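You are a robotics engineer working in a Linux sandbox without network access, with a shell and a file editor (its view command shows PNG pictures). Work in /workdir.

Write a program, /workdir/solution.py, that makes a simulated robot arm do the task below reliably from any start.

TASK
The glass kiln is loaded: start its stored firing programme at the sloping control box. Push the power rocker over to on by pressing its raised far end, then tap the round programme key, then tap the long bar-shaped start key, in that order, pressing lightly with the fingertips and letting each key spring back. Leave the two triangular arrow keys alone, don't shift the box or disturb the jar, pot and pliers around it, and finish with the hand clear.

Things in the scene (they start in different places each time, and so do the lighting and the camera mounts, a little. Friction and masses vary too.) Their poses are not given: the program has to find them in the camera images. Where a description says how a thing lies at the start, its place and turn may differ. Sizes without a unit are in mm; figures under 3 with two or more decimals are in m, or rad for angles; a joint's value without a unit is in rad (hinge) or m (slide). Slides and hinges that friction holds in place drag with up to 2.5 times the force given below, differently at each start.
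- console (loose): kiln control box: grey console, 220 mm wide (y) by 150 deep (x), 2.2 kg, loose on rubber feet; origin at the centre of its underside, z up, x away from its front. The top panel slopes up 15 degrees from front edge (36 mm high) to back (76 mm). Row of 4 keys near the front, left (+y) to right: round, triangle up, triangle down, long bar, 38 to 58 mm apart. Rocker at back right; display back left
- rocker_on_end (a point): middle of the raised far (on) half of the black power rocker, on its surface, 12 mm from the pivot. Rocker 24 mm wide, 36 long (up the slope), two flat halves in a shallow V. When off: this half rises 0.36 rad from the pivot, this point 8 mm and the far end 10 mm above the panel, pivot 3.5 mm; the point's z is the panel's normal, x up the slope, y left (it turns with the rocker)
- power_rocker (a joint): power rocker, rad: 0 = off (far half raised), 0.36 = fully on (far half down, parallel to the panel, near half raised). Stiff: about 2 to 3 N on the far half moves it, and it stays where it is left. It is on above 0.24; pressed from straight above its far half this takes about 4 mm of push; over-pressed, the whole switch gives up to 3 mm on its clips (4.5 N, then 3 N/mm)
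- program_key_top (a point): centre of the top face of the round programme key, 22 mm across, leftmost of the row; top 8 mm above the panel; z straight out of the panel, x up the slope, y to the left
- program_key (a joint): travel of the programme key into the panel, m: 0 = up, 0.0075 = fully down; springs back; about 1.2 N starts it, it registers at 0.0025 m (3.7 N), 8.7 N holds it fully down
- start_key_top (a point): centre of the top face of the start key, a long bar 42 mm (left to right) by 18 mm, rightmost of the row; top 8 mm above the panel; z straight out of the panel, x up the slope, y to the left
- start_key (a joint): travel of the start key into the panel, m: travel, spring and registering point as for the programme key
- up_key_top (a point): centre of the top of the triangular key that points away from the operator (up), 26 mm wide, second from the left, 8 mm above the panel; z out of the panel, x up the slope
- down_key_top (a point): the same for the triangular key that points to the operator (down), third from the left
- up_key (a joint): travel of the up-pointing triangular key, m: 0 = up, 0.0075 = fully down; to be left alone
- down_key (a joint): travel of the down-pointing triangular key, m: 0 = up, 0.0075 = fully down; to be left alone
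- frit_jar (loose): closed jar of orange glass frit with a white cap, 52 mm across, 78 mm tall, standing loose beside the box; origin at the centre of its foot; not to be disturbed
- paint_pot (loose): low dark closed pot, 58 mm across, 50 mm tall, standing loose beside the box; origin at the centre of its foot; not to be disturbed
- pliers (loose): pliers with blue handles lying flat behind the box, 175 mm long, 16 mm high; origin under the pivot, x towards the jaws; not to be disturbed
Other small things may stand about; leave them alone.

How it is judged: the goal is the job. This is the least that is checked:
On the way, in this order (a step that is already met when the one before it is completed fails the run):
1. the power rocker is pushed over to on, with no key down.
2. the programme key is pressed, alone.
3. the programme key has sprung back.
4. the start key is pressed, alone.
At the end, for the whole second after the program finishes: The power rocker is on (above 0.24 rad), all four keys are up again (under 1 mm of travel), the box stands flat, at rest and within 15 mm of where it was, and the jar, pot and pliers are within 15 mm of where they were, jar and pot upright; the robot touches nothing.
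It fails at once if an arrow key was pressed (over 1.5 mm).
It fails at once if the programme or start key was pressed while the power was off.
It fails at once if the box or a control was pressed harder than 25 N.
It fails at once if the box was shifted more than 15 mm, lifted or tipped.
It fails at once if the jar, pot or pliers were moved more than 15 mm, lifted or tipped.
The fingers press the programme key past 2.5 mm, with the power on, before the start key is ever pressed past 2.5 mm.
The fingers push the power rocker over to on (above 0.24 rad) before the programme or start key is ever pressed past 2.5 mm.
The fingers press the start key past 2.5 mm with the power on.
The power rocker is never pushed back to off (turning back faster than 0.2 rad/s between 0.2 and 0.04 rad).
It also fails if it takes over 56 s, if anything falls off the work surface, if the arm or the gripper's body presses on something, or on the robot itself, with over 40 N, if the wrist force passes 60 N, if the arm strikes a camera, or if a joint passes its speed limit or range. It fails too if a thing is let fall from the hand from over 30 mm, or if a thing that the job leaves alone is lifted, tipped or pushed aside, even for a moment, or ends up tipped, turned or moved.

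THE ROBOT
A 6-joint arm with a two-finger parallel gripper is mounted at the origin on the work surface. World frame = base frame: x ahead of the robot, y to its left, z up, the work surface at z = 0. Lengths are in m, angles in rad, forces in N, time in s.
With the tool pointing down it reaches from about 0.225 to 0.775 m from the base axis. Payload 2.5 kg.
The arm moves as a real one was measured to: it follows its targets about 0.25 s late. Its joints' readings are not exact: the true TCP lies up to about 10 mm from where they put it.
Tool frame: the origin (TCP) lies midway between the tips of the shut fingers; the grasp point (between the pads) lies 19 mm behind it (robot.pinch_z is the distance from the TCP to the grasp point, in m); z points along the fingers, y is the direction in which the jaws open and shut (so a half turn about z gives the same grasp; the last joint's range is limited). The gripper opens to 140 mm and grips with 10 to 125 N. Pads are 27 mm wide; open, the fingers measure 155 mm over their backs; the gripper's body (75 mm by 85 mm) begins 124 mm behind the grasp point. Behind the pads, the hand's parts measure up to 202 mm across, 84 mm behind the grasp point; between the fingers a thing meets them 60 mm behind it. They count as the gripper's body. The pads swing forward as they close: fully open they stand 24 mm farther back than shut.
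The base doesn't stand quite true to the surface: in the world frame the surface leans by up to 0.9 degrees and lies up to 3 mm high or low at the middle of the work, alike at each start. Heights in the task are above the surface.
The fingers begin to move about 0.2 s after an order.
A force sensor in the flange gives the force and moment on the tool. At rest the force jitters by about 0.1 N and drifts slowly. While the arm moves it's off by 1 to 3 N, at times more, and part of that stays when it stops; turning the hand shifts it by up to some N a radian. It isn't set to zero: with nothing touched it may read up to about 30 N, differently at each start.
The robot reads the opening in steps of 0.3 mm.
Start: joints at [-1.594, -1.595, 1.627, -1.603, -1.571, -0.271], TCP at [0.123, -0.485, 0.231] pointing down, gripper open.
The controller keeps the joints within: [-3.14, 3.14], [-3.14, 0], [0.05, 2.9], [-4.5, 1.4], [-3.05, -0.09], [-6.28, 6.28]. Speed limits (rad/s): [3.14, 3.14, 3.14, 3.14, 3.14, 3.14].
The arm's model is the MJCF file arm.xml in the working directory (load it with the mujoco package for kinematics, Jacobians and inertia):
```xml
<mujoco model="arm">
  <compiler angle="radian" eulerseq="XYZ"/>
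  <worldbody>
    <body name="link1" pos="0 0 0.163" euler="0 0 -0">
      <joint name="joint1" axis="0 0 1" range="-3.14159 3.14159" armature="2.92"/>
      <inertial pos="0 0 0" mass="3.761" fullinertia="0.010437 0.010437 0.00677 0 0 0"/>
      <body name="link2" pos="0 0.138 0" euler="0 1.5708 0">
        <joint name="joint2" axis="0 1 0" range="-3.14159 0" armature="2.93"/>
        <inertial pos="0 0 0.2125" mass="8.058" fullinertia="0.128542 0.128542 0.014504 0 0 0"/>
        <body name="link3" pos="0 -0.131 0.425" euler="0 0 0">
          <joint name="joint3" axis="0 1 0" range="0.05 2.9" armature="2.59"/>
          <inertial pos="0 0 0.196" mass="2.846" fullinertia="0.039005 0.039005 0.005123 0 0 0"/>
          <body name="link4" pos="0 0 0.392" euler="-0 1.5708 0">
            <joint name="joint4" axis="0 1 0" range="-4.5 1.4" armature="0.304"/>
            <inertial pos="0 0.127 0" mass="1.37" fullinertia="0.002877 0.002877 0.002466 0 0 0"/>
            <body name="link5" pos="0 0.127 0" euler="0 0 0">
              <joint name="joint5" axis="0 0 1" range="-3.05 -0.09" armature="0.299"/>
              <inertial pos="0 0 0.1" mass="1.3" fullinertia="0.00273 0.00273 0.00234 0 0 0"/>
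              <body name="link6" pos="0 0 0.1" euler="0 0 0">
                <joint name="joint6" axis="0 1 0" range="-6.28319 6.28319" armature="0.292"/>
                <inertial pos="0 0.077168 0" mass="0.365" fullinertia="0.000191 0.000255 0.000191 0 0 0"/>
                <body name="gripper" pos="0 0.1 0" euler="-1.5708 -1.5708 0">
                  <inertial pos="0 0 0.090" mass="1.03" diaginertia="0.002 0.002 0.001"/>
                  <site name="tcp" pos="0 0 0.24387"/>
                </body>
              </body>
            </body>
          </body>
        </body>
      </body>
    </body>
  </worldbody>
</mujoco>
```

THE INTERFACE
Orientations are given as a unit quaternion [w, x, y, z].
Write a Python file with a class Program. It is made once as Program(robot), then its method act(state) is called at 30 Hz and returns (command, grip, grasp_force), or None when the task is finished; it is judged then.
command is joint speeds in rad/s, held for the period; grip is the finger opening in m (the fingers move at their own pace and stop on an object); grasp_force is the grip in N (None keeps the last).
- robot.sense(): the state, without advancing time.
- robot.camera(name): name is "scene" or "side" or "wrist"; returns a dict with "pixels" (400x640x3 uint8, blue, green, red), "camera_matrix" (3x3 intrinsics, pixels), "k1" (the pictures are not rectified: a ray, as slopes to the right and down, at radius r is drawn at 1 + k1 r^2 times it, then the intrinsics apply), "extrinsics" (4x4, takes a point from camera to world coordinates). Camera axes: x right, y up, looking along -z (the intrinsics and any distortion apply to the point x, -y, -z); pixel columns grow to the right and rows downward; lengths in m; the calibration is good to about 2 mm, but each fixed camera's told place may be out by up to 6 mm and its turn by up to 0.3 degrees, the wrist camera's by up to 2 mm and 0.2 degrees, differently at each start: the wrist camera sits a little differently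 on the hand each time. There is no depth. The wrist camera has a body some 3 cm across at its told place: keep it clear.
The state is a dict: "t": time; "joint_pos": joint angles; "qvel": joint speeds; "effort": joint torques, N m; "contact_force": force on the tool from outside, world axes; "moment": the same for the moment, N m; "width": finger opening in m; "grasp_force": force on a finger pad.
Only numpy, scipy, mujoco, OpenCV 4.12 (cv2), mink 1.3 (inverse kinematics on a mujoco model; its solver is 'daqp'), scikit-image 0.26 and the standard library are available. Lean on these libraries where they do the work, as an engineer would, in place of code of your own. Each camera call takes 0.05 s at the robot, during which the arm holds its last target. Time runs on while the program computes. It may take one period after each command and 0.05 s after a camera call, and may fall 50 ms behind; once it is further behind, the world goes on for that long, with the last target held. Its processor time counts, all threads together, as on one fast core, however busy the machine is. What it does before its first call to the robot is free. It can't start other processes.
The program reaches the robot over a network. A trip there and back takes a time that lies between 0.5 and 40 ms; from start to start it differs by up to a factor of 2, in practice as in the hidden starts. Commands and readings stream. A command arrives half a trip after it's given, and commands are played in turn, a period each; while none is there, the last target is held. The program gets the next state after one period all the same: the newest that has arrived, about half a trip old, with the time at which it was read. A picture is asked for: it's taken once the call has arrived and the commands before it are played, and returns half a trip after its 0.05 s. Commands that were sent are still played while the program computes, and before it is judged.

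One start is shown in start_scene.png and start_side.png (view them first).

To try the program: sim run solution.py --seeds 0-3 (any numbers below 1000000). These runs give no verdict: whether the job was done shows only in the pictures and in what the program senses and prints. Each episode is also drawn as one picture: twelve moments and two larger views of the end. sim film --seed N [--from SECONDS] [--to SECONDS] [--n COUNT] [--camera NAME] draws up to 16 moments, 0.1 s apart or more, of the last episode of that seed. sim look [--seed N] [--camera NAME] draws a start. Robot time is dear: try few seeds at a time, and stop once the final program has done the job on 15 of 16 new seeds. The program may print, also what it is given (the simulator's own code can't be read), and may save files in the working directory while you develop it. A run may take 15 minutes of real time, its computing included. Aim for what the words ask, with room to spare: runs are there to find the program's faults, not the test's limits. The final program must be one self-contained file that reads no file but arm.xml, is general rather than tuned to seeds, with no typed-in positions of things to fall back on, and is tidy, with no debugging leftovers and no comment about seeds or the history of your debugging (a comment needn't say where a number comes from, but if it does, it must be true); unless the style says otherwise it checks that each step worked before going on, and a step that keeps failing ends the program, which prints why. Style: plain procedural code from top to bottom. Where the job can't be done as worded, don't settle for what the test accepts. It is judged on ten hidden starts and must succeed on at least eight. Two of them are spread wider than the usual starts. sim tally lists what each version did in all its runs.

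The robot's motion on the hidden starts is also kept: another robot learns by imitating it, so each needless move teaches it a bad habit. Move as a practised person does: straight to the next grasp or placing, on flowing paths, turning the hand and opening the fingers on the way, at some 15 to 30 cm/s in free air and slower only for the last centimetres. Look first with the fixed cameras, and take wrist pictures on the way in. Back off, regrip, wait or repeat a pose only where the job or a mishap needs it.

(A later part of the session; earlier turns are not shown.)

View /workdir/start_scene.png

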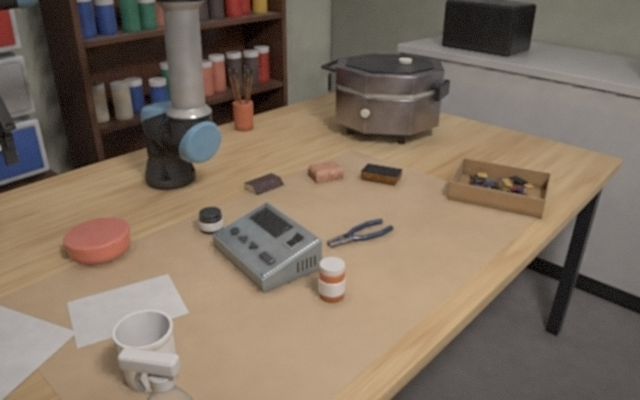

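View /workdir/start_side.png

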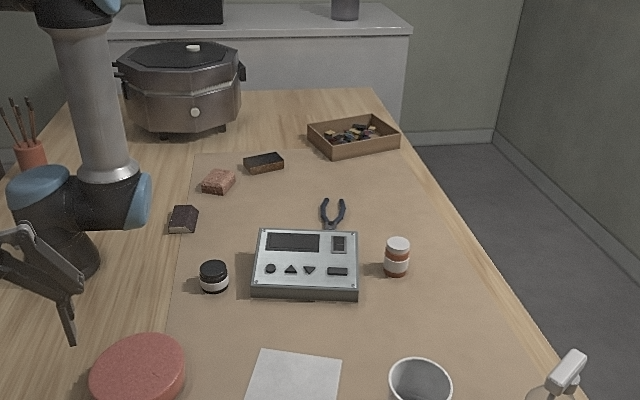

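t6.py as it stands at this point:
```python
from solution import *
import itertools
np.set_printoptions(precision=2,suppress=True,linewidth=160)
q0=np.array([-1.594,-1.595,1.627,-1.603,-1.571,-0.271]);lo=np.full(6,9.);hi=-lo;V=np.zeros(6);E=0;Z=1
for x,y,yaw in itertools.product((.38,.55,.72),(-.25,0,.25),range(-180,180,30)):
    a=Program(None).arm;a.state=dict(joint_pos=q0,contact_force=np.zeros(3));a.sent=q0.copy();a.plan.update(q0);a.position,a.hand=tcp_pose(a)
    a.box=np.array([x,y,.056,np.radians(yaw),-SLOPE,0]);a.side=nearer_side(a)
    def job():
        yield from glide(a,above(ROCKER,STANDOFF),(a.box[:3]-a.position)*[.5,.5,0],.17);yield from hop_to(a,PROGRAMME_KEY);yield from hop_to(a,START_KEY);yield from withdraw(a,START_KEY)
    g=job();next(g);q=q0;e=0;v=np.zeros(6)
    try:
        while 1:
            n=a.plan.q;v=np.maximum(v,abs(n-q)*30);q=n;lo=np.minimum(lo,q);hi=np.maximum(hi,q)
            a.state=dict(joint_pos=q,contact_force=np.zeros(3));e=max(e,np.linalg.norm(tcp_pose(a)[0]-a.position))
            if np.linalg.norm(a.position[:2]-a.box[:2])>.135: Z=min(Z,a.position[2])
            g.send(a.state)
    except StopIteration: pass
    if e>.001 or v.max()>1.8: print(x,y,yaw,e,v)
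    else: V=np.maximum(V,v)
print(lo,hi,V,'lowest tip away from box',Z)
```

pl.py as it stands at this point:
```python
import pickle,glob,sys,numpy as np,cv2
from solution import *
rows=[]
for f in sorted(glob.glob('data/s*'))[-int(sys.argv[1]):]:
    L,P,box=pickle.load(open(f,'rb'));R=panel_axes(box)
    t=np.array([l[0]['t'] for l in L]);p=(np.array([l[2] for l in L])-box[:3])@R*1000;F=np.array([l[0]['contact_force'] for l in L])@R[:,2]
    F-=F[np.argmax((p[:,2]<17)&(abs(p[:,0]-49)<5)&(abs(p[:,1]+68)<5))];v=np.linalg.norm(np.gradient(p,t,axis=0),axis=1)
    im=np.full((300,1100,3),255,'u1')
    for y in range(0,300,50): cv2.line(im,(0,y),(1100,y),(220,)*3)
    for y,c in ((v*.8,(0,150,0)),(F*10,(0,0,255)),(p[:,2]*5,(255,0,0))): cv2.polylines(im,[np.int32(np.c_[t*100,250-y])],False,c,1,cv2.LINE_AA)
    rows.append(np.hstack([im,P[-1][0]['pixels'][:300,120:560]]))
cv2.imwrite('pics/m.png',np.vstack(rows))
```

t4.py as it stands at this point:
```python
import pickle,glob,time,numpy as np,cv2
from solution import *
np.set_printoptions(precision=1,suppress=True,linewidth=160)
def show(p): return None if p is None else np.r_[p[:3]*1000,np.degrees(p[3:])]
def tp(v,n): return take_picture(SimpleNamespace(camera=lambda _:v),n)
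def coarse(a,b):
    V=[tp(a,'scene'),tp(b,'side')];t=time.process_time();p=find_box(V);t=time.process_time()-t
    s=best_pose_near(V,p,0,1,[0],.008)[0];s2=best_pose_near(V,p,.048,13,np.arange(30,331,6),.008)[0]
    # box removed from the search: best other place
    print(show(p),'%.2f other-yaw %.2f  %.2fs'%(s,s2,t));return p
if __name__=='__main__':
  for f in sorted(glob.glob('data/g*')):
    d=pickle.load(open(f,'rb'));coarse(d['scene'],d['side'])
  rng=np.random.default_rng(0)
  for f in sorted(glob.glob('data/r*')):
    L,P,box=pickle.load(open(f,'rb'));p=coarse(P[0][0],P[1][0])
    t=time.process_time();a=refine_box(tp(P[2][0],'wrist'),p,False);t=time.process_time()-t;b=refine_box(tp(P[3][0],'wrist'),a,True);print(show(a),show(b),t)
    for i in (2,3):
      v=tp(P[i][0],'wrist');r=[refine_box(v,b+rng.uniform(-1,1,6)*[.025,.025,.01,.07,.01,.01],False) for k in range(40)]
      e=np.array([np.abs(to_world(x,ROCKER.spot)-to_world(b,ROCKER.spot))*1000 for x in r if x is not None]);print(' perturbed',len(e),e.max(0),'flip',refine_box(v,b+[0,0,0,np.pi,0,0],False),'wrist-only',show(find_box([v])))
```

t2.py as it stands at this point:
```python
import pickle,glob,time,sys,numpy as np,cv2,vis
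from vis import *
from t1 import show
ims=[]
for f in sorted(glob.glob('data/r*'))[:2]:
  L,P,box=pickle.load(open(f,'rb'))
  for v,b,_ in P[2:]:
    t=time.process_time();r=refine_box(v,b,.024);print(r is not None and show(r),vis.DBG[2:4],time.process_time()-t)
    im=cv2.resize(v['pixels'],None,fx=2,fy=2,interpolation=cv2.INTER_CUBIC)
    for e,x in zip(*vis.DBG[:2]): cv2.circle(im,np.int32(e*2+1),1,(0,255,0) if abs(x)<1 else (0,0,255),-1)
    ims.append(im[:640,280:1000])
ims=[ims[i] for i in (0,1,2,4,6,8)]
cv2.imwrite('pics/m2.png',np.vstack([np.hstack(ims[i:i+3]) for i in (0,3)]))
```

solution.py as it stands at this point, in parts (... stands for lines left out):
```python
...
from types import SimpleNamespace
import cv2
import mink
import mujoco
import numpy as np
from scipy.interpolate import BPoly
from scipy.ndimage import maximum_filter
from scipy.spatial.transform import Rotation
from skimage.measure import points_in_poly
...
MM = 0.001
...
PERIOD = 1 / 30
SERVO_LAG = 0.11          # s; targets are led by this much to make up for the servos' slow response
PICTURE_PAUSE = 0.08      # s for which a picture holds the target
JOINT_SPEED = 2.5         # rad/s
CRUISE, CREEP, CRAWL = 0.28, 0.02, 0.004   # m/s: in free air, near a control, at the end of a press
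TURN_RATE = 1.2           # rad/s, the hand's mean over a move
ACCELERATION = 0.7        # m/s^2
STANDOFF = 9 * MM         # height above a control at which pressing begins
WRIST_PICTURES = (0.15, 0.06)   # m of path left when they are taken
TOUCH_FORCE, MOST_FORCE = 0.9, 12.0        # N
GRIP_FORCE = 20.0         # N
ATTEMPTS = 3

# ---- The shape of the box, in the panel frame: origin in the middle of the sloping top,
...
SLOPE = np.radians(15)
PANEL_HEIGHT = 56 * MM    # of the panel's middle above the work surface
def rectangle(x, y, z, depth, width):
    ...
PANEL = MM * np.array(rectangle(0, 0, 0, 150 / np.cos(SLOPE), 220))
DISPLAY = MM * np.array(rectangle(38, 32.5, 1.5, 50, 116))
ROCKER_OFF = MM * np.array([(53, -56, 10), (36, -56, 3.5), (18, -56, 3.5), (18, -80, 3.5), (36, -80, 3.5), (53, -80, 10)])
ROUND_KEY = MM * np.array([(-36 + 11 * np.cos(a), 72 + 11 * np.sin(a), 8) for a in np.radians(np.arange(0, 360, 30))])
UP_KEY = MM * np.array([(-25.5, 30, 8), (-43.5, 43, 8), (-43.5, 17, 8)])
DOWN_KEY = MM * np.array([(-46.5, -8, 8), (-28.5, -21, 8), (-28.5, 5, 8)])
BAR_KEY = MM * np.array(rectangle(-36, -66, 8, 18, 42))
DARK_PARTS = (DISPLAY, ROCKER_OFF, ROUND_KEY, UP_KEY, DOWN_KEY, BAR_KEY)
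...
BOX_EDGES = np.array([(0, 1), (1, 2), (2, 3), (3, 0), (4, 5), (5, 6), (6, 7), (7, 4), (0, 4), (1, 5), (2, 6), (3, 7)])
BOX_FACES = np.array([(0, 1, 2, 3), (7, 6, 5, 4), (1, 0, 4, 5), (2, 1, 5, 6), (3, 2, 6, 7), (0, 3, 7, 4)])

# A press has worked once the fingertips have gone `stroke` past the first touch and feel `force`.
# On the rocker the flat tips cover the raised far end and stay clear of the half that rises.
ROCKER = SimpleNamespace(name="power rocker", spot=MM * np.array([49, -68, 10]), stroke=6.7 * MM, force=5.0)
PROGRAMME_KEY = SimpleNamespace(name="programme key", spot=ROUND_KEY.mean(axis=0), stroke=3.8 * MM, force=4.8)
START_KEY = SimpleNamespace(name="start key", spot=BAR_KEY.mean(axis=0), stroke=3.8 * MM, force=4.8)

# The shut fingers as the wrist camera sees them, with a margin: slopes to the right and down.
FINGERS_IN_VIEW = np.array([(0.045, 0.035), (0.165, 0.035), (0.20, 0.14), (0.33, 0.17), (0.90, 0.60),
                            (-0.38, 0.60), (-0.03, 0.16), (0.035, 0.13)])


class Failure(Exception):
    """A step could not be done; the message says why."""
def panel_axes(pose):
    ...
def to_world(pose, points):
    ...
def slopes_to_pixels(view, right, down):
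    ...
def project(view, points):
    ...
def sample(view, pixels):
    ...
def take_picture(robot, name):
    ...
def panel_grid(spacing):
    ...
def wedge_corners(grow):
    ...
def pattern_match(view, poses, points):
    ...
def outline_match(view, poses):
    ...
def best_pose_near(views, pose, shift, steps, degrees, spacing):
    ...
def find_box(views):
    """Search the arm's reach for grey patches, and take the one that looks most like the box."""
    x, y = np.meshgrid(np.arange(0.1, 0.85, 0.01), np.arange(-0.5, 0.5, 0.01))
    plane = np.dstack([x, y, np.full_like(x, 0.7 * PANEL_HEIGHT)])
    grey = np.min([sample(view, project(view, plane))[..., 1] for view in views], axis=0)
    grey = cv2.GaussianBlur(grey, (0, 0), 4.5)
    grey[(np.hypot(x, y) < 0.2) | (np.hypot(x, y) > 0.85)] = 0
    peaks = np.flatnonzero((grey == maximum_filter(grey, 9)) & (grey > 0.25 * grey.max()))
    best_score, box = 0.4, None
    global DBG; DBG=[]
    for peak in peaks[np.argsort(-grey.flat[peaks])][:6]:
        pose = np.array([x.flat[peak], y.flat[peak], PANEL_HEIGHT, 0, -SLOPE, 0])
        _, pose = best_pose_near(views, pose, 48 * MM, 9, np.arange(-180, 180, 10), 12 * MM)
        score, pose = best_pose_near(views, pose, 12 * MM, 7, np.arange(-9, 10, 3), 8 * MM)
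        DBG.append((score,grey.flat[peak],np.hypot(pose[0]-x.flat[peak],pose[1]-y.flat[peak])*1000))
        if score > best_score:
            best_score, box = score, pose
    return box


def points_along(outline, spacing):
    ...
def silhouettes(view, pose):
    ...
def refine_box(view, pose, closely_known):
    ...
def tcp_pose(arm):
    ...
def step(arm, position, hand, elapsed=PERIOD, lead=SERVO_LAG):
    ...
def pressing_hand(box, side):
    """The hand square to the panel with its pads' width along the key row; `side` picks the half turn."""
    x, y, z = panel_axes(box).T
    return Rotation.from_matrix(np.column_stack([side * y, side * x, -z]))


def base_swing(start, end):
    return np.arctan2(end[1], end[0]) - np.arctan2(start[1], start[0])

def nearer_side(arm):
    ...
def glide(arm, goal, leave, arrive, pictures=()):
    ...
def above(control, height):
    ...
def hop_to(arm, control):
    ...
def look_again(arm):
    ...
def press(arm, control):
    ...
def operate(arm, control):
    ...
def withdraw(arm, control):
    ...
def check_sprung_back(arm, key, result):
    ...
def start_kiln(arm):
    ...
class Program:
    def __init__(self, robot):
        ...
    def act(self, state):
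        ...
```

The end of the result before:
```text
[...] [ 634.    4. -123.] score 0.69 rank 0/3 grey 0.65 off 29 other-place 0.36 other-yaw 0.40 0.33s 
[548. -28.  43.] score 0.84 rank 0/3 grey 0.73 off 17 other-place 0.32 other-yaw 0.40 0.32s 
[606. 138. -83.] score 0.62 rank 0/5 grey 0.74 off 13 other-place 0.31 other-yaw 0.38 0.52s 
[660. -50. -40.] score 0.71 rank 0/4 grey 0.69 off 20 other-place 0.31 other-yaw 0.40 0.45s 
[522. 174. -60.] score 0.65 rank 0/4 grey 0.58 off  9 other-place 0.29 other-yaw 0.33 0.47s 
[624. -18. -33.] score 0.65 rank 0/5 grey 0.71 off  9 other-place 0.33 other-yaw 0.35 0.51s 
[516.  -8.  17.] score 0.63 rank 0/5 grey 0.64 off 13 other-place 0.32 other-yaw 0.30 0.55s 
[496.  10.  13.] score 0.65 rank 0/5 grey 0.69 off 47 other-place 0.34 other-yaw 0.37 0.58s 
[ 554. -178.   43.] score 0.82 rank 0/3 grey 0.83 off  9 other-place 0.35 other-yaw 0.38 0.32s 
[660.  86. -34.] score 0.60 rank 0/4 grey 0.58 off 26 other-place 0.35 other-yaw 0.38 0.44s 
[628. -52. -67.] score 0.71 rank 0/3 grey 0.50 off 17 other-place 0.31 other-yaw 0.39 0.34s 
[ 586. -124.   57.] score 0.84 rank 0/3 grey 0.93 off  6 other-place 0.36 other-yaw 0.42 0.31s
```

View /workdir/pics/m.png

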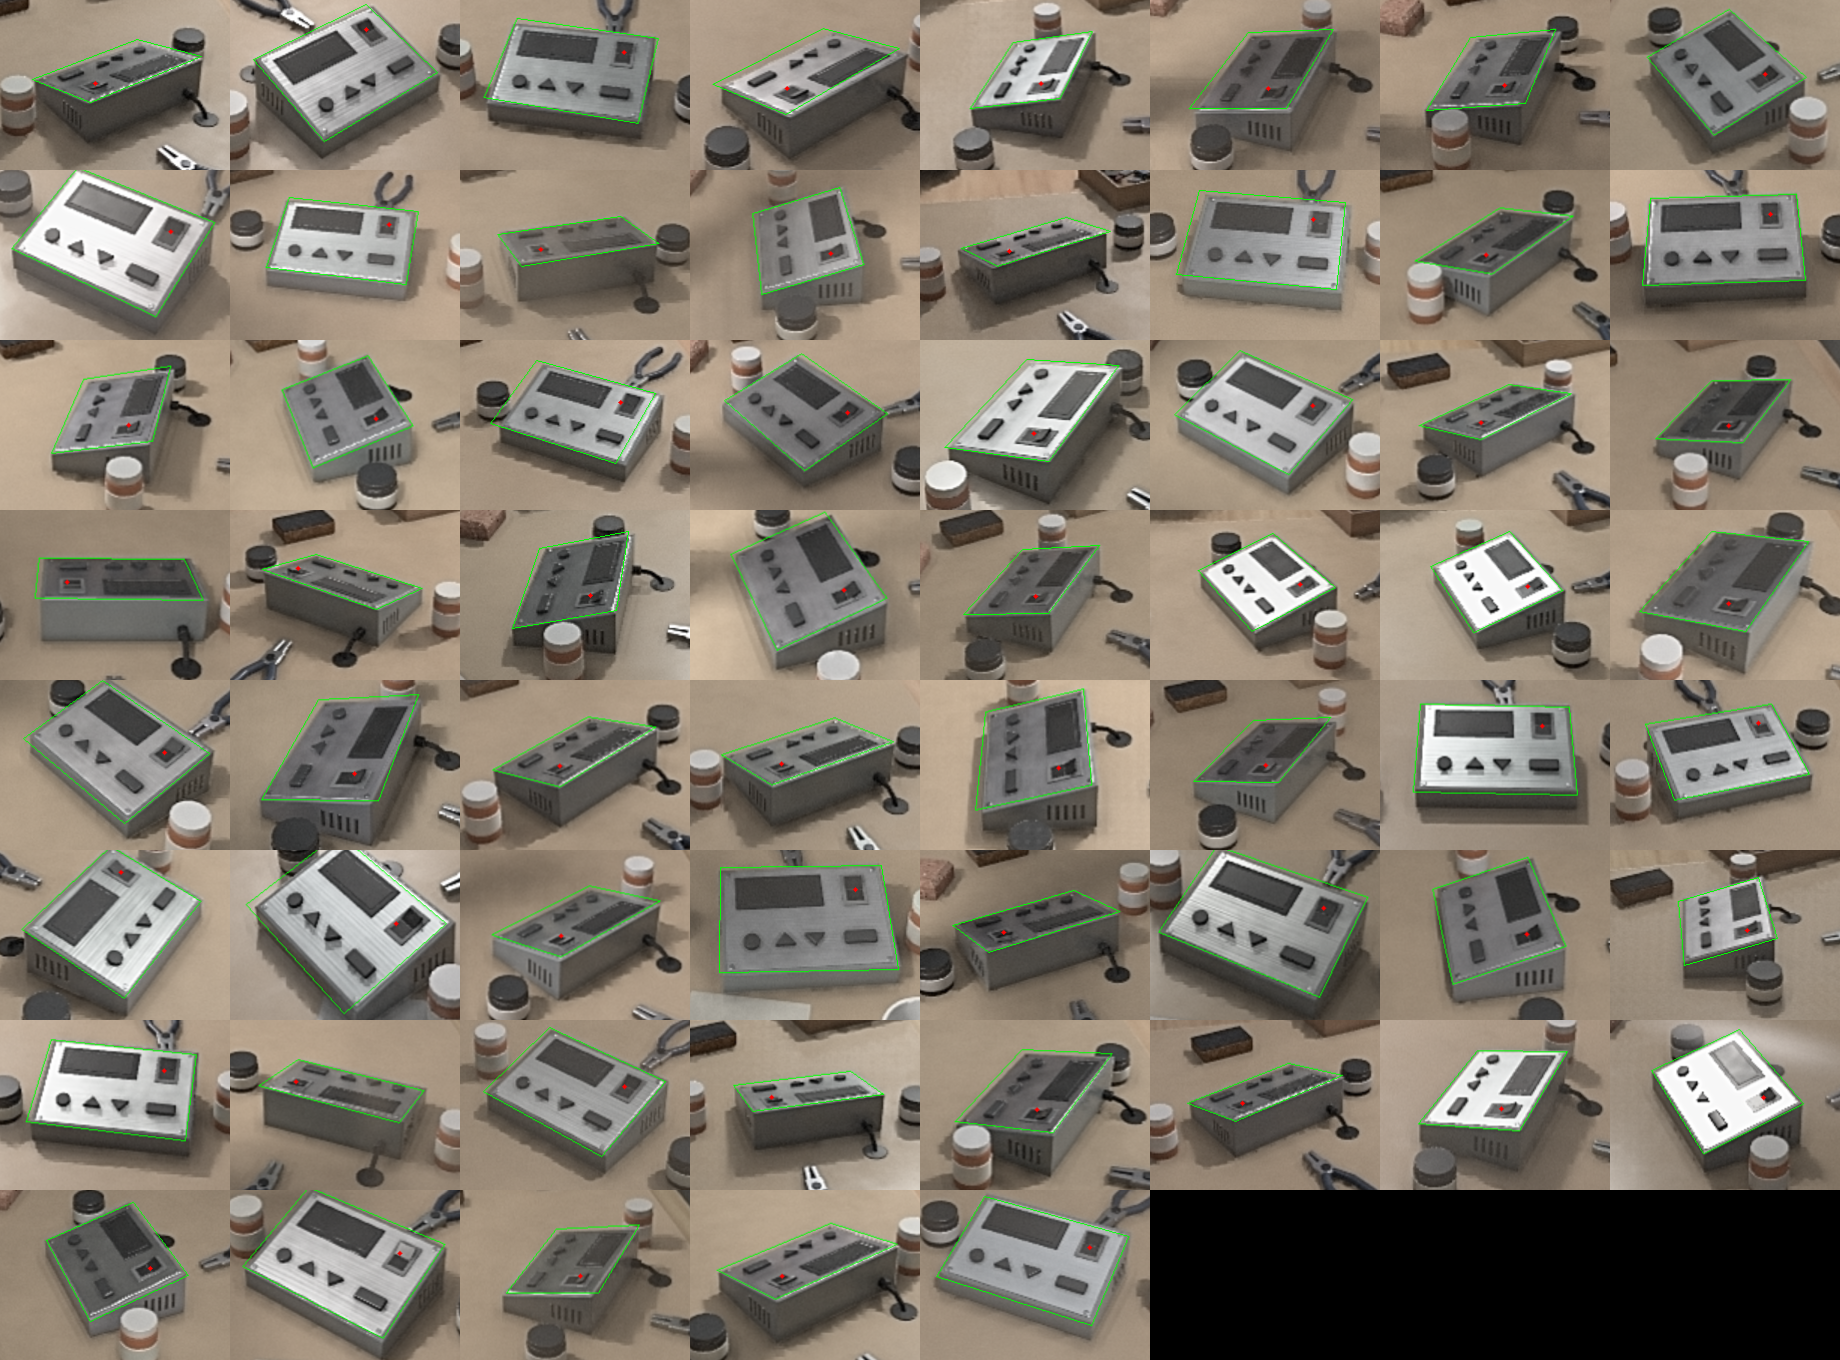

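```bash
cd /workdir; python - <<'E'
s=open('solution.py').read()
s=s.replace("    global DBG; DBG=[]\n","")
s=''.join(l for l in s.splitlines(True) if 'DBG' not in l)
s=s.replace("best_score, box = 0.4, None","best_score, box = LEAST_MATCH, None")
s=s.replace("""            best_score, box = score, pose
""","""            best_score, box = score, pose
        if score > SURE_MATCH:
            break
""")
s=s.replace("# The shut fingers as","LEAST_MATCH, SURE_MATCH = 0.35, 0.55   # scores of the search for the box\n\n# The shut fingers as")
s=s.replace('''picks the half turn."""
    x, y, z = panel_axes(box).T
''','''picks the half turn.

    Where leaning outwards would put the wrist out of reach, the hand stands more upright.
    """
    wrist = box[:3] + HAND_LENGTH * panel_axes(box)[:, 2]
    lean = np.interp(np.hypot(*wrist[:2]), WRIST_REACH, (1, 0))
    x, y, z = panel_axes(box * [1, 1, 1, 1, lean, 1]).T
''')
s=s.replace("STANDOFF = 9","HAND_LENGTH = 0.344       # m from the wrist to the fingertips\nWRIST_REACH = (0.73, 0.79)   # m from the base axis, over which the hand goes from square to upright\nSTANDOFF = 9")
open('solution.py','w').write(s)
E
python t6.py; cat > t8.py <<'E'
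from t4 import *
rng=np.random.default_rng(0)
for f in sorted(glob.glob('data/s*'))[:6]+sorted(glob.glob('data/r*')):
    L,P,b=pickle.load(open(f,'rb'))
    for i in (2,3):
      v=tp(P[i][0],'wrist');t=time.process_time();r=[refine_box(v,b+rng.uniform(-1,1,6)*[.025,.025,.01,.1,.01,.01],False) for k in range(30)];t=(time.process_time()-t)/30
      e=np.array([np.abs(to_world(x,ROCKER.spot)-to_world(b,ROCKER.spot))*1000 for x in r if x is not None]+[[0,0,0]]);print(i,len(e)-1,e.max(0),'flip',refine_box(v,b+[0,0,0,np.pi,0,0],False),'wrist-only',show(find_box([v])),'%.3f'%t)
E
OMP_NUM_THREADS=1 python t8.py
(cat solution.py logger.py; echo "WRIST_REACH=(0.1,0.2)") > dev2.py; sim run dev2.py --seeds 2;  sim run solution.py --seeds 1007; python pl.py 1
```

View /workdir/pics/m.png

```text
0.38 -0.25 -30 9.890263617471943e-08 [0.88 0.52 0.41 0.73 0.21 1.8 ]
[-1.59 -2.41  0.38 -2.42 -1.83 -2.41] [ 0.63 -0.58  2.58 -1.27 -1.31  1.68] [1.4  0.92 1.36 0.94 0.31 1.78] lowest tip away from box 0.17752372808080347
2 0 [0 0 0] flip None wrist-only [ 418. -358.   56. -113.  -15.    0.] 0.011
3 30 [0.6 0.1 1.2] flip None wrist-only [ 464.  -14.   56. -116.  -15.    0.] 0.010
2 30 [0.7 0.4 1.5] flip None wrist-only [486.  64.  56. -24. -15.   0.] 0.012
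3 30 [0.4 0.3 1. ] flip None wrist-only [486.  60.  56. -24. -15.   0.] 0.012
2 30 [0.8 0.9 2. ] flip None wrist-only [510. -24.  56.  19. -15.   0.] 0.012
3 30 [0.4 0.6 2.4] flip None wrist-only [498. -54.  56. 104. -15.   0.] 0.012
2 30 [1.1 0.3 0.5] flip None wrist-only [502. 158.  56. -26. -15.   0.] 0.012
3 30 [0.3 0.2 0.8] flip None wrist-only [500. 160.  56. -24. -15.   0.] 0.013
2 30 [0.3 1.4 1.3] flip None wrist-only [ 514. -166.   56.   50.  -15.    0.] 0.012
3 30 [0.4 1.1 2.2] flip None wrist-only [ 512. -166.   56.   50.  -15.    0.] 0.011
2 30 [0.8 1.4 2.9] flip None wrist-only [602.  72.  56.  73. -15.   0.] 0.012
3 30 [0.6 1.4 2. ] flip None wrist-only [652.  52.  56.  67. -15.   0.] 0.013
2 30 [0.3 0.5 1.5] flip None wrist-only [620.  74.  56. -67. -15.   0.] 0.013
3 30 [0.9 0.6 1.2] flip None wrist-only [622.  76.  56. -64. -15.   0.] 0.013
2 30 [0.7 0.9 1.7] flip None wrist-only [ 624. -116.   56.  117.  -15.    0.] 0.013
3 30 [1.6 0.8 1.9] flip None wrist-only [ 624. -114.   56.  117.  -15.    0.] 0.012
seed 2: ran (11.18 s, 0.09 s of it while the program computed)
  peaks (forces smoothed over 0.04 s; joint_speed as a share of its limit): {'wrist_N': 8.88, 'joint_speed': 0.24}
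  printed:
    [630.0, -98.0, 56.0, 120.0, -15.0, 0.0] -> [625.2, -113.8, 58.1, 117.3, -14.6, -0.2]
    [625.2, -113.8, 58.1, 117.3, -14.6, -0.2] -> [625.8, -114.2, 59.1, 117.3, -14.6, -0.2]
    power rocker: pushed 6.8 mm with 5.0 N
    programme key: pushed 4.4 mm with 5.1 N
    start key: pushed 4.3 mm with 5.0 N
    done: power on, programme and start keys tapped
seed 2 drawn, picture: /workdir/pics/film_81_2.png
1 run
seed 1007: ran (11.62 s, 0.46 s of it while the program computed)
  peaks (forces smoothed over 0.04 s; joint_speed as a share of its limit): {'wrist_N': 7.04, 'joint_speed': 0.36}
  printed:
    power rocker: pushed 7.2 mm with 5.3 N
    programme key: pushed 3.9 mm with 5.3 N
    start key: pushed 4.2 mm with 4.9 N
    done: power on, programme and start keys tapped
seed 1007 drawn, picture: /workdir/pics/film_82_1007.png
1 run
```

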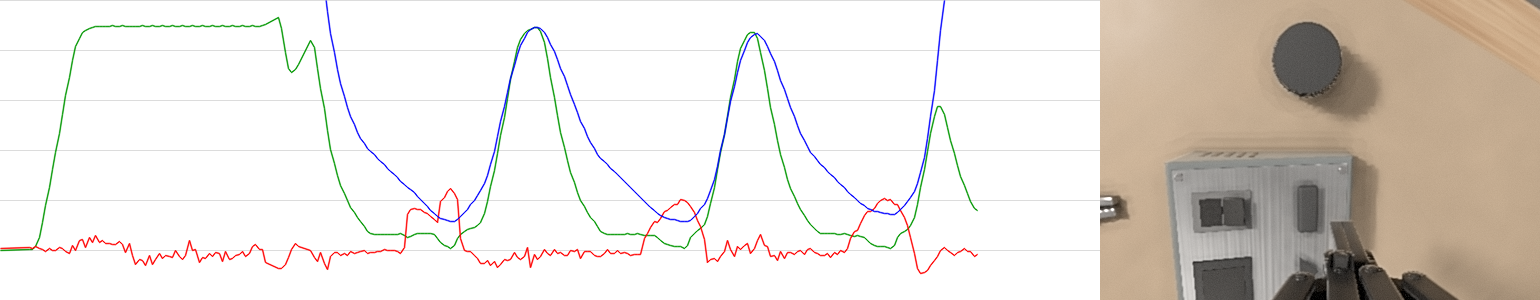

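```bash
cd /workdir; sed -n 15,75p solution.py; python -m pyflakes solution.py 2>&1 | head; awk 'length>120{print FILENAME":"FNR}' solution.py; cat solution.py logger.py fault.py > dev2.py; sim run dev2.py --seeds 10
```

```text
from scipy.spatial.transform import Rotation
from skimage.measure import points_in_poly

cv2.setNumThreads(1)
MM = 0.001

# ---- Motion and touch.

PERIOD = 1 / 30
SERVO_LAG = 0.11          # s; targets are led by this much to make up for the servos' slow response
PICTURE_PAUSE = 0.08      # s for which a picture holds the target
JOINT_SPEED = 2.5         # rad/s
CRUISE, CREEP, CRAWL = 0.28, 0.02, 0.004   # m/s: in free air, near a control, at the end of a press
TURN_RATE = 1.2           # rad/s, the hand's mean over a move
ACCELERATION = 0.7        # m/s^2
HAND_LENGTH = 0.344       # m from the wrist to the fingertips
WRIST_REACH = (0.73, 0.79)   # m from the base axis, over which the hand goes from square to upright
STANDOFF = 9 * MM         # height above a control at which pressing begins
WRIST_PICTURES = (0.15, 0.06)   # m of path left when they are taken
TOUCH_FORCE, MOST_FORCE = 0.9, 12.0        # N
GRIP_FORCE = 20.0         # N
ATTEMPTS = 3

# ---- The shape of the box, in the panel frame: origin in the middle of the sloping top,
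# ---- x up the slope, y to the left, z out of the panel.

SLOPE = np.radians(15)
PANEL_HEIGHT = 56 * MM    # of the panel's middle above the work surface


def rectangle(x, y, z, depth, width):
    return [(x + i * depth / 2, y + j * width / 2, z) for i, j in ((1, 1), (-1, 1), (-1, -1), (1, -1))]


# Anticlockwise outlines of the top faces.
PANEL = MM * np.array(rectangle(0, 0, 0, 150 / np.cos(SLOPE), 220))
DISPLAY = MM * np.array(rectangle(38, 32.5, 1.5, 50, 116))
ROCKER_OFF = MM * np.array([(53, -56, 10), (36, -56, 3.5), (18, -56, 3.5), (18, -80, 3.5), (36, -80, 3.5), (53, -80, 10)])
ROUND_KEY = MM * np.array([(-36 + 11 * np.cos(a), 72 + 11 * np.sin(a), 8) for a in np.radians(np.arange(0, 360, 30))])
UP_KEY = MM * np.array([(-25.5, 30, 8), (-43.5, 43, 8), (-43.5, 17, 8)])
DOWN_KEY = MM * np.array([(-46.5, -8, 8), (-28.5, -21, 8), (-28.5, 5, 8)])
BAR_KEY = MM * np.array(rectangle(-36, -66, 8, 18, 42))
DARK_PARTS = (DISPLAY, ROCKER_OFF, ROUND_KEY, UP_KEY, DOWN_KEY, BAR_KEY)

# The box as a wedge: corners 0 to 3 are the panel's, 4 to 7 lie below them. Faces run anticlockwise from outside.
BOX_EDGES = np.array([(0, 1), (1, 2), (2, 3), (3, 0), (4, 5), (5, 6), (6, 7), (7, 4), (0, 4), (1, 5), (2, 6), (3, 7)])
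BOX_FACES = np.array([(0, 1, 2, 3), (7, 6, 5, 4), (1, 0, 4, 5), (2, 1, 5, 6), (3, 2, 6, 7), (0, 3, 7, 4)])

# A press has worked once the fingertips have gone `stroke` past the first touch and feel `force`.
# On the rocker the flat tips cover the raised far end and stay clear of the half that rises.
ROCKER = SimpleNamespace(name="power rocker", spot=MM * np.array([49, -68, 10]), stroke=6.7 * MM, force=5.0)
PROGRAMME_KEY = SimpleNamespace(name="programme key", spot=ROUND_KEY.mean(axis=0), stroke=3.8 * MM, force=4.8)
START_KEY = SimpleNamespace(name="start key", spot=BAR_KEY.mean(axis=0), stroke=3.8 * MM, force=4.8)

LEAST_MATCH, SURE_MATCH = 0.35, 0.55   # scores of the search for the box

# The shut fingers as the wrist camera sees them, with a margin: slopes to the right and down.
FINGERS_IN_VIEW = np.array([(0.045, 0.035), (0.165, 0.035), (0.20, 0.14), (0.33, 0.17), (0.90, 0.60),
                            (-0.38, 0.60), (-0.03, 0.16), (0.035, 0.13)])


solution.py:52
seed 10: ran (17.07 s, 0.61 s of it while the program computed)
  peaks (forces smoothed over 0.04 s; joint_speed as a share of its limit): {'wrist_N': 7.31, 'joint_speed': 0.52}
  printed:
    [620.0, 68.0, 56.0, 100.0, -15.0, 0.0] -> None
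    [620.0, 68.0, 56.0, 100.0, -15.0, 0.0] -> None
    the box is not where the fixed cameras put it; looking again
    [598.0, 76.0, 56.0, -83.0, -15.0, 0.0] -> [598.2, 74.2, 53.6, -83.1, -15.2, 0.3]
    power rocker: pushed 6.9 mm with 6.0 N
    (forced miss): pushed 0.0 mm with 0.1 N
    [600.0, 72.0, 56.0, -83.0, -15.0, 0.0] -> [600.9, 72.1, 56.8, -83.9, -14.9, -0.0]
    programme key: pushed 4.4 mm with 5.0 N
    start key: pushed 3.9 mm with 5.1 N
    done: power on, programme and start keys tapped
seed 10 drawn, picture: /workdir/pics/film_83_10.png
1 run
```

```bash
cd /workdir; python - <<'E'
s=open('solution.py').read()
s=s.replace("(18, -56, 3.5), (18, -80","(18, -56, 3.5),\n                            (18, -80")
open('solution.py','w').write(s)
E
sim run solution.py --seeds 2000-2007 | grep -v -e printed -e drawn;  sim run solution.py --seeds 2008-2015 | grep -v -e printed -e drawn
python - <<'E'
import glob,cv2,numpy as np
ims=[];sd=[]
for s in range(2000,2016):
    im=cv2.imread(glob.glob('pics/film_*_%d.png'%s)[0]);a=im[675:1025,90:540].copy();cv2.putText(a,str(s),(5,340),0,.7,(0,0,255),2);ims.append(a)
    sd.append(np.hstack([im[60:190,50:250],im[510:640,950:1150]]))
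cv2.imwrite('pics/m.png',np.vstack([np.hstack(ims[i:i+4]) for i in range(0,16,4)]))
cv2.imwrite('pics/m2.png',cv2.resize(np.vstack([np.hstack(sd[i:i+4]) for i in range(0,16,4)]),None,fx=1.25,fy=1.25))
E
```

View /workdir/pics/m.png

View /workdir/pics/m2.png

```text
seed 2000: ran (11.18 s, 0.09 s of it while the program computed)
  peaks (forces smoothed over 0.04 s; joint_speed as a share of its limit): {'wrist_N': 6.79, 'joint_speed': 0.26}
    power rocker: pushed 6.9 mm with 5.5 N
    programme key: pushed 4.5 mm with 5.0 N
    start key: pushed 4.0 mm with 5.2 N
    done: power on, programme and start keys tapped
seed 2001: ran (10.67 s, 0.11 s of it while the program computed)
  peaks (forces smoothed over 0.04 s; joint_speed as a share of its limit): {'wrist_N': 6.61, 'joint_speed': 0.26}
    power rocker: pushed 7.3 mm with 5.3 N
    programme key: pushed 4.5 mm with 4.9 N
    start key: pushed 4.2 mm with 5.1 N
    done: power on, programme and start keys tapped
seed 2002: ran (11.42 s, 0.1 s of it while the program computed)
  peaks (forces smoothed over 0.04 s; joint_speed as a share of its limit): {'wrist_N': 7.1, 'joint_speed': 0.27}
    power rocker: pushed 6.9 mm with 5.9 N
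    programme key: pushed 4.1 mm with 5.0 N
    start key: pushed 4.0 mm with 5.1 N
    done: power on, programme and start keys tapped
seed 2003: ran (11.35 s, 0.13 s of it while the program computed)
  peaks (forces smoothed over 0.04 s; joint_speed as a share of its limit): {'wrist_N': 6.15, 'joint_speed': 0.24}
    power rocker: pushed 7.0 mm with 5.0 N
    programme key: pushed 3.9 mm with 4.8 N
    start key: pushed 4.3 mm with 4.9 N
    done: power on, programme and start keys tapped
seed 2004: ran (10.53 s, 0.11 s of it while the program computed)
  peaks (forces smoothed over 0.04 s; joint_speed as a share of its limit): {'wrist_N': 5.97, 'joint_speed': 0.37}
    power rocker: pushed 7.3 mm with 5.6 N
    programme key: pushed 4.0 mm with 4.9 N
    start key: pushed 4.3 mm with 5.3 N
    done: power on, programme and start keys tapped
seed 2005: ran (10.98 s, 0.12 s of it while the program computed)
  peaks (forces smoothed over 0.04 s; joint_speed as a share of its limit): {'wrist_N': 5.72, 'joint_speed': 0.28}
    power rocker: pushed 6.9 mm with 5.1 N
    programme key: pushed 4.6 mm with 5.0 N
    start key: pushed 4.0 mm with 5.2 N
    done: power on, programme and start keys tapped
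seed 2006: ran (11.02 s, 0.12 s of it while the program computed)
  peaks (forces smoothed over 0.04 s; joint_speed as a share of its limit): {'wrist_N': 5.93, 'joint_speed': 0.29}
    power rocker: pushed 6.9 mm with 5.0 N
    programme key: pushed 4.1 mm with 5.0 N
    start key: pushed 4.0 mm with 5.1 N
    done: power on, programme and start keys tapped
seed 2007: ran (10.44 s, 0.1 s of it while the program computed)
  peaks (forces smoothed over 0.04 s; joint_speed as a share of its limit): {'wrist_N': 6.58, 'joint_speed': 0.26}
    power rocker: pushed 6.9 mm with 5.3 N
    programme key: pushed 3.9 mm with 4.9 N
    start key: pushed 4.0 mm with 5.1 N
    done: power on, programme and start keys tapped
8 run
seed 2008: ran (10.92 s, 0.09 s of it while the program computed)
  peaks (forces smoothed over 0.04 s; joint_speed as a share of its limit): {'wrist_N': 6.85, 'joint_speed': 0.24}
    power rocker: pushed 7.4 mm with 5.2 N
    programme key: pushed 4.2 mm with 4.9 N
    start key: pushed 4.0 mm with 5.1 N
    done: power on, programme and start keys tapped
seed 2009: ran (10.6 s, 0.07 s of it while the program computed)
  peaks (forces smoothed over 0.04 s; joint_speed as a share of its limit): {'wrist_N': 6.45, 'joint_speed': 0.41}
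    power rocker: pushed 7.1 mm with 5.2 N
    programme key: pushed 4.3 mm with 5.0 N
    start key: pushed 4.0 mm with 4.9 N
    done: power on, programme and start keys tapped
seed 2010: ran (11.02 s, 0.11 s of it while the program computed)
  peaks (forces smoothed over 0.04 s; joint_speed as a share of its limit): {'wrist_N': 6.51, 'joint_speed': 0.27}
    power rocker: pushed 6.9 mm with 5.5 N
    programme key: pushed 3.9 mm with 5.1 N
    start key: pushed 4.0 mm with 4.9 N
    done: power on, programme and start keys tapped
seed 2011: ran (9.89 s, 0.13 s of it while the program computed)
  peaks (forces smoothed over 0.04 s; joint_speed as a share of its limit): {'wrist_N': 6.05, 'joint_speed': 0.23}
    power rocker: pushed 7.1 mm with 5.4 N
    programme key: pushed 4.3 mm with 5.1 N
    start key: pushed 4.2 mm with 5.0 N
    done: power on, programme and start keys tapped
seed 2012: ran (10.47 s, 0.11 s of it while the program computed)
  peaks (forces smoothed over 0.04 s; joint_speed as a share of its limit): {'wrist_N': 6.27, 'joint_speed': 0.26}
    power rocker: pushed 7.4 mm with 5.1 N
    programme key: pushed 4.1 mm with 4.8 N
    start key: pushed 4.6 mm with 5.0 N
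    done: power on, programme and start keys tapped
seed 2013: ran (10.27 s, 0.11 s of it while the program computed)
  peaks (forces smoothed over 0.04 s; joint_speed as a share of its limit): {'wrist_N': 6.21, 'joint_speed': 0.25}
    power rocker: pushed 7.1 mm with 5.4 N
    programme key: pushed 4.2 mm with 4.8 N
    start key: pushed 4.3 mm with 4.8 N
    done: power on, programme and start keys tapped
seed 2014: ran (10.88 s, 0.12 s of it while the program computed)
  peaks (forces smoothed over 0.04 s; joint_speed as a share of its limit): {'wrist_N': 5.65, 'joint_speed': 0.27}
    power rocker: pushed 7.1 mm with 5.1 N
    programme key: pushed 4.3 mm with 4.9 N
    start key: pushed 4.2 mm with 5.0 N
    done: power on, programme and start keys tapped
seed 2015: ran (10.26 s, 0.12 s of it while the program computed)
  peaks (forces smoothed over 0.04 s; joint_speed as a share of its limit): {'wrist_N': 6.5, 'joint_speed': 0.24}
    power rocker: pushed 6.8 mm with 5.4 N
    programme key: pushed 4.0 mm with 4.9 N
    start key: pushed 4.2 mm with 5.1 N
    done: power on, programme and start keys tapped
8 run
```

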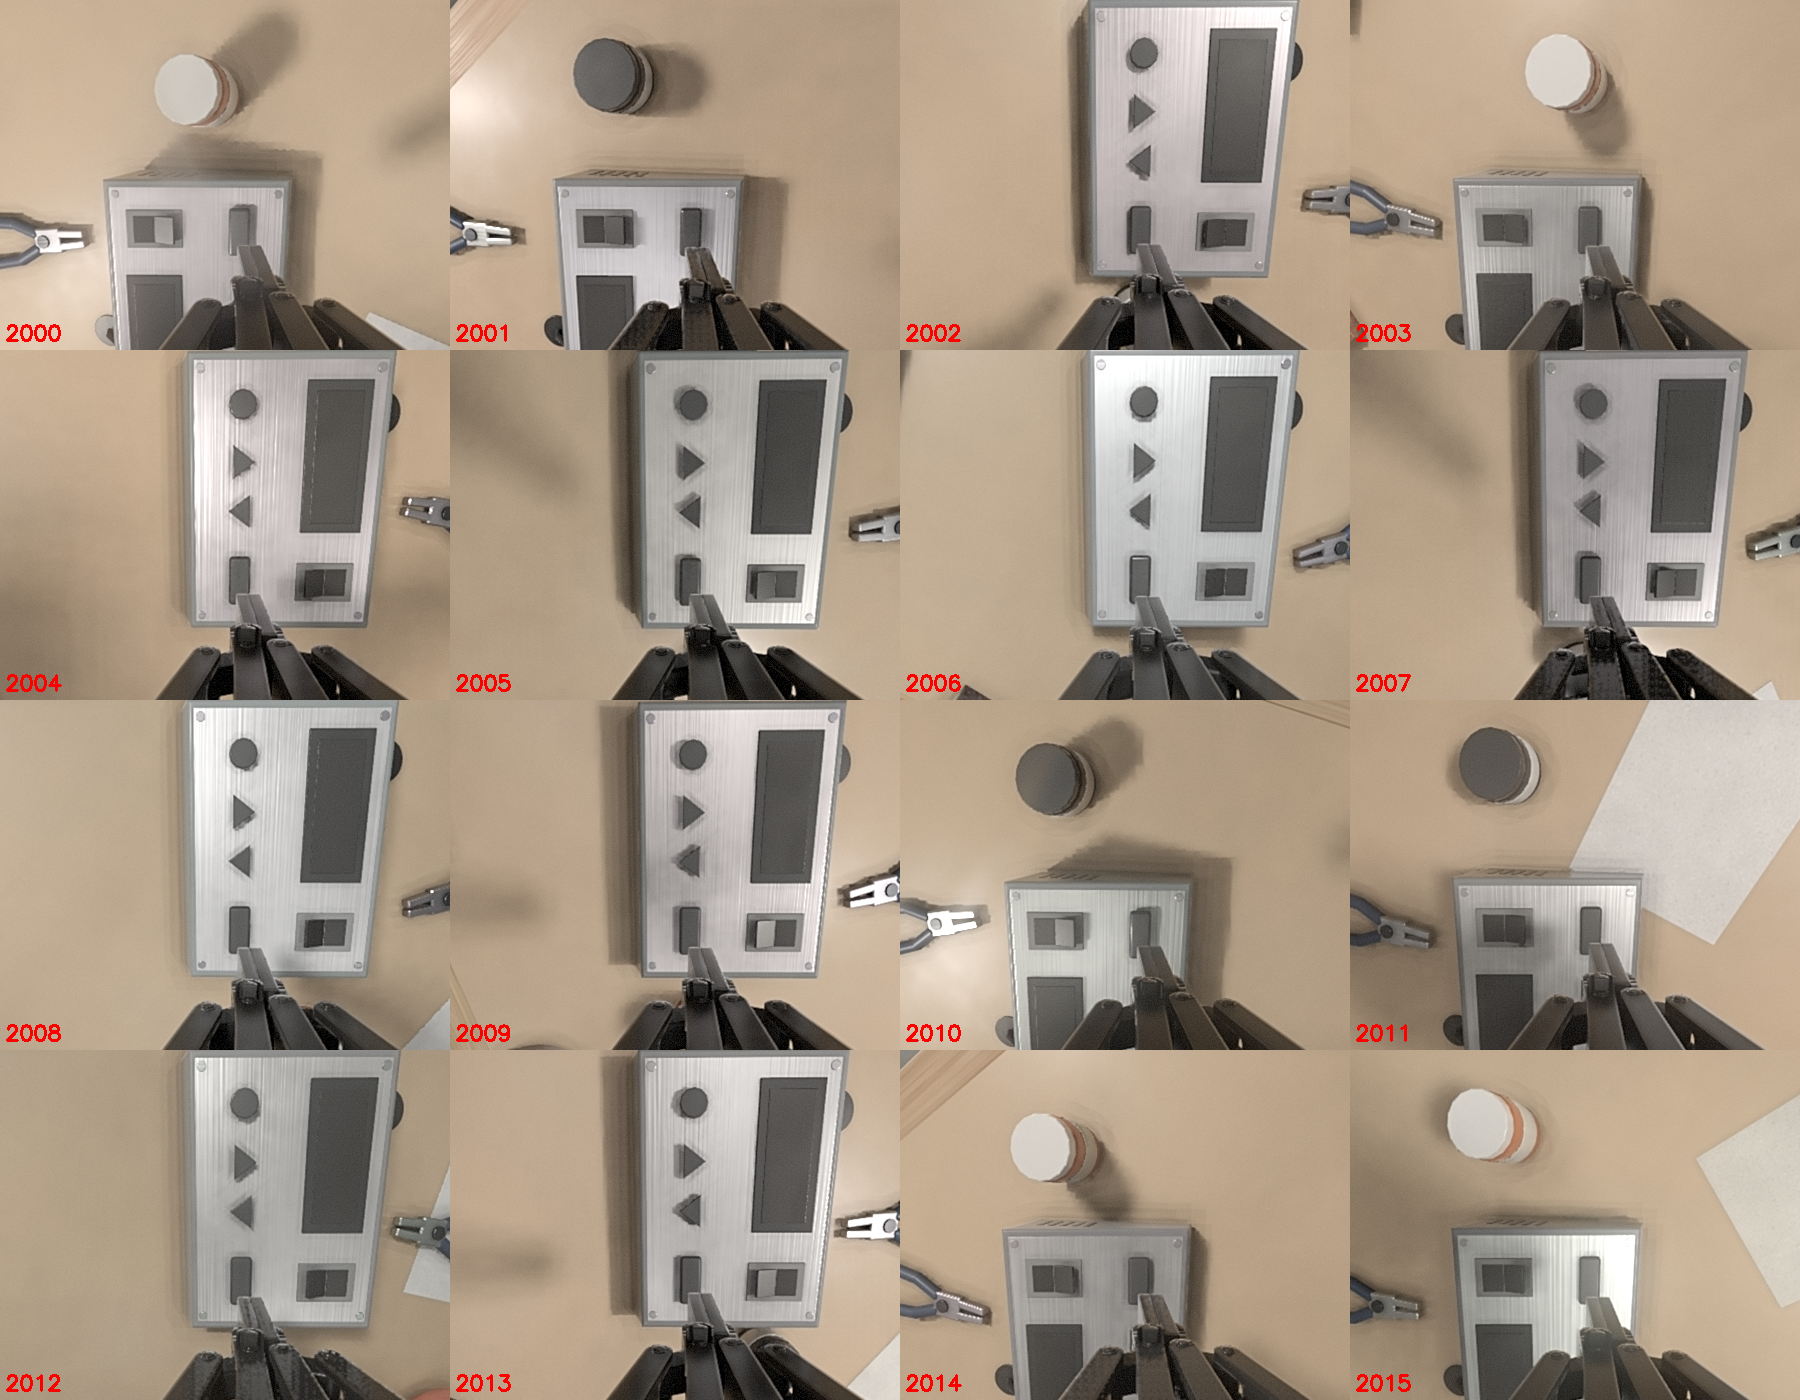

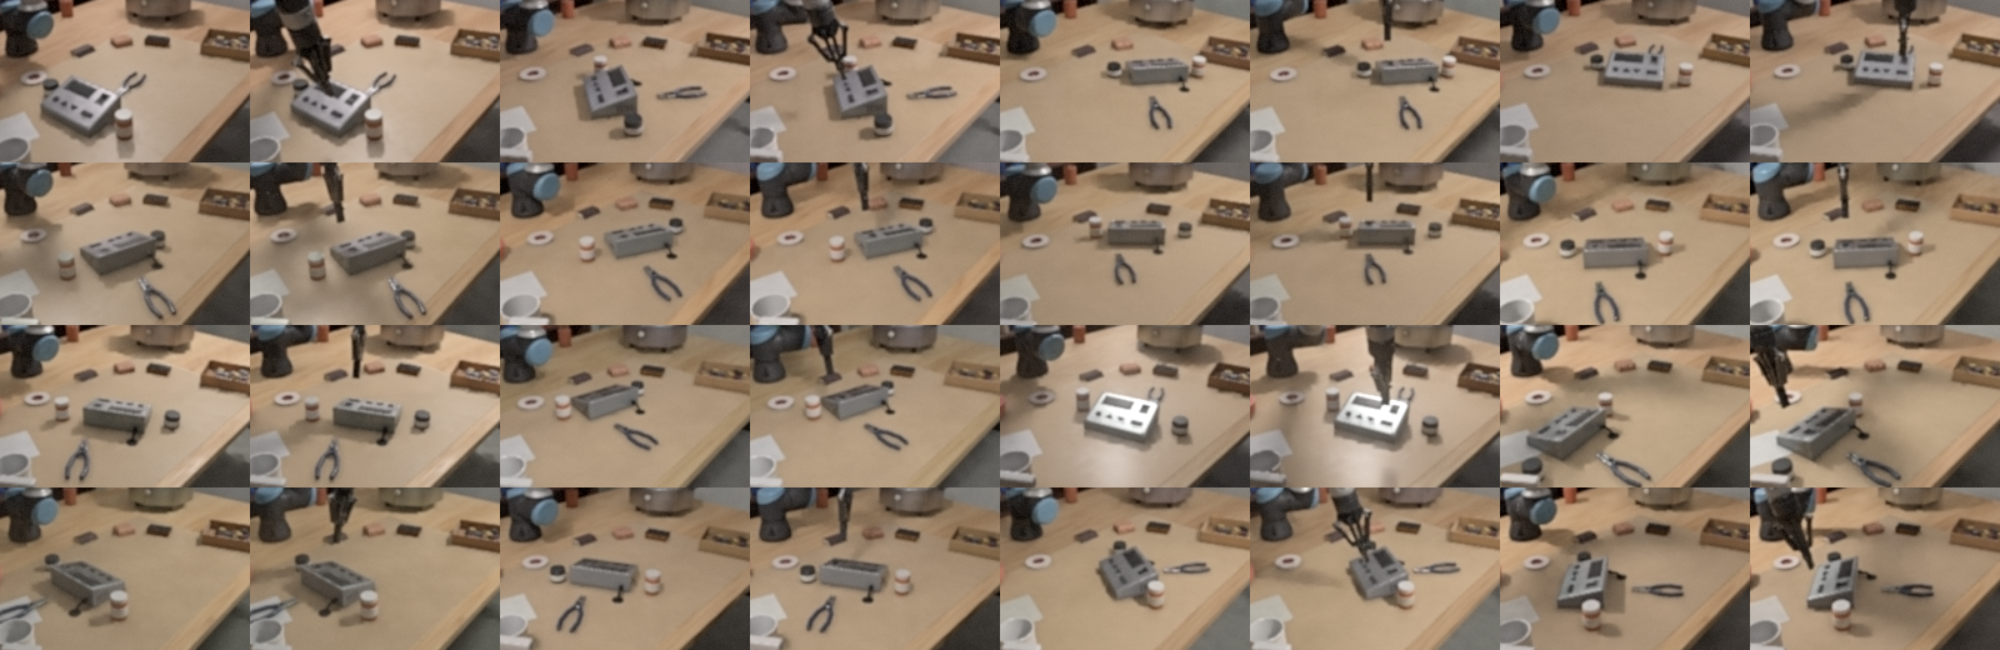

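```bash
cd /workdir; sim tally; rm -rf data __pycache__ an.py an2.py dev.py dev2.py explore.py fault.py grab.py logger.py mot.py old.py pl.py probe.py t[1-8].py tr.py vis.py; ls; grep -n -i -e seed -e DBG -e pickle solution.py; wc -l solution.py
```

```text
version 1, grab.py: 61 runs, on seeds 0-11,100-147,1007; peak wrist force 0 N, highest fall 0 mm, largest shift of a thing to be left alone 0 mm
version 2, explore.py: 1 runs, on seeds 1; peak wrist force 2 N, highest fall 0 mm, largest shift of a thing to be left alone 0 mm
version 3, probe.py: 2 runs, on seeds 2-3; peak wrist force 13 N, highest fall 0 mm, largest shift of a thing to be left alone 0 mm
version 4, dev.py: 6 runs, on seeds 4-9; peak wrist force 6 N, highest fall 0 mm, largest shift of a thing to be left alone 0 mm
version 5, dev2.py: 2 runs, on seeds 10-11; peak wrist force 7 N, highest fall 0 mm, largest shift of a thing to be left alone 0 mm
version 6, solution.py: 8 runs, on seeds 1000-1007; peak wrist force 8 N, highest fall 0 mm, largest shift of a thing to be left alone 0 mm
version 7, dev2.py: 1 runs, on seeds 2; peak wrist force 9 N, highest fall 0 mm, largest shift of a thing to be left alone 0 mm
version 8, solution.py: 1 runs, on seeds 1007; peak wrist force 7 N, highest fall 0 mm, largest shift of a thing to be left alone 0 mm
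version 9, dev2.py: 1 runs, on seeds 10; peak wrist force 7 N, highest fall 0 mm, largest shift of a thing to be left alone 0 mm
version 10, solution.py as it stands: 16 runs, on seeds 2000-2015; peak wrist force 7 N, highest fall 0 mm, largest shift of a thing to be left alone 0 mm
arm.xml
pics
solution.py
start_scene.png
start_side.png
488 solution.py
```

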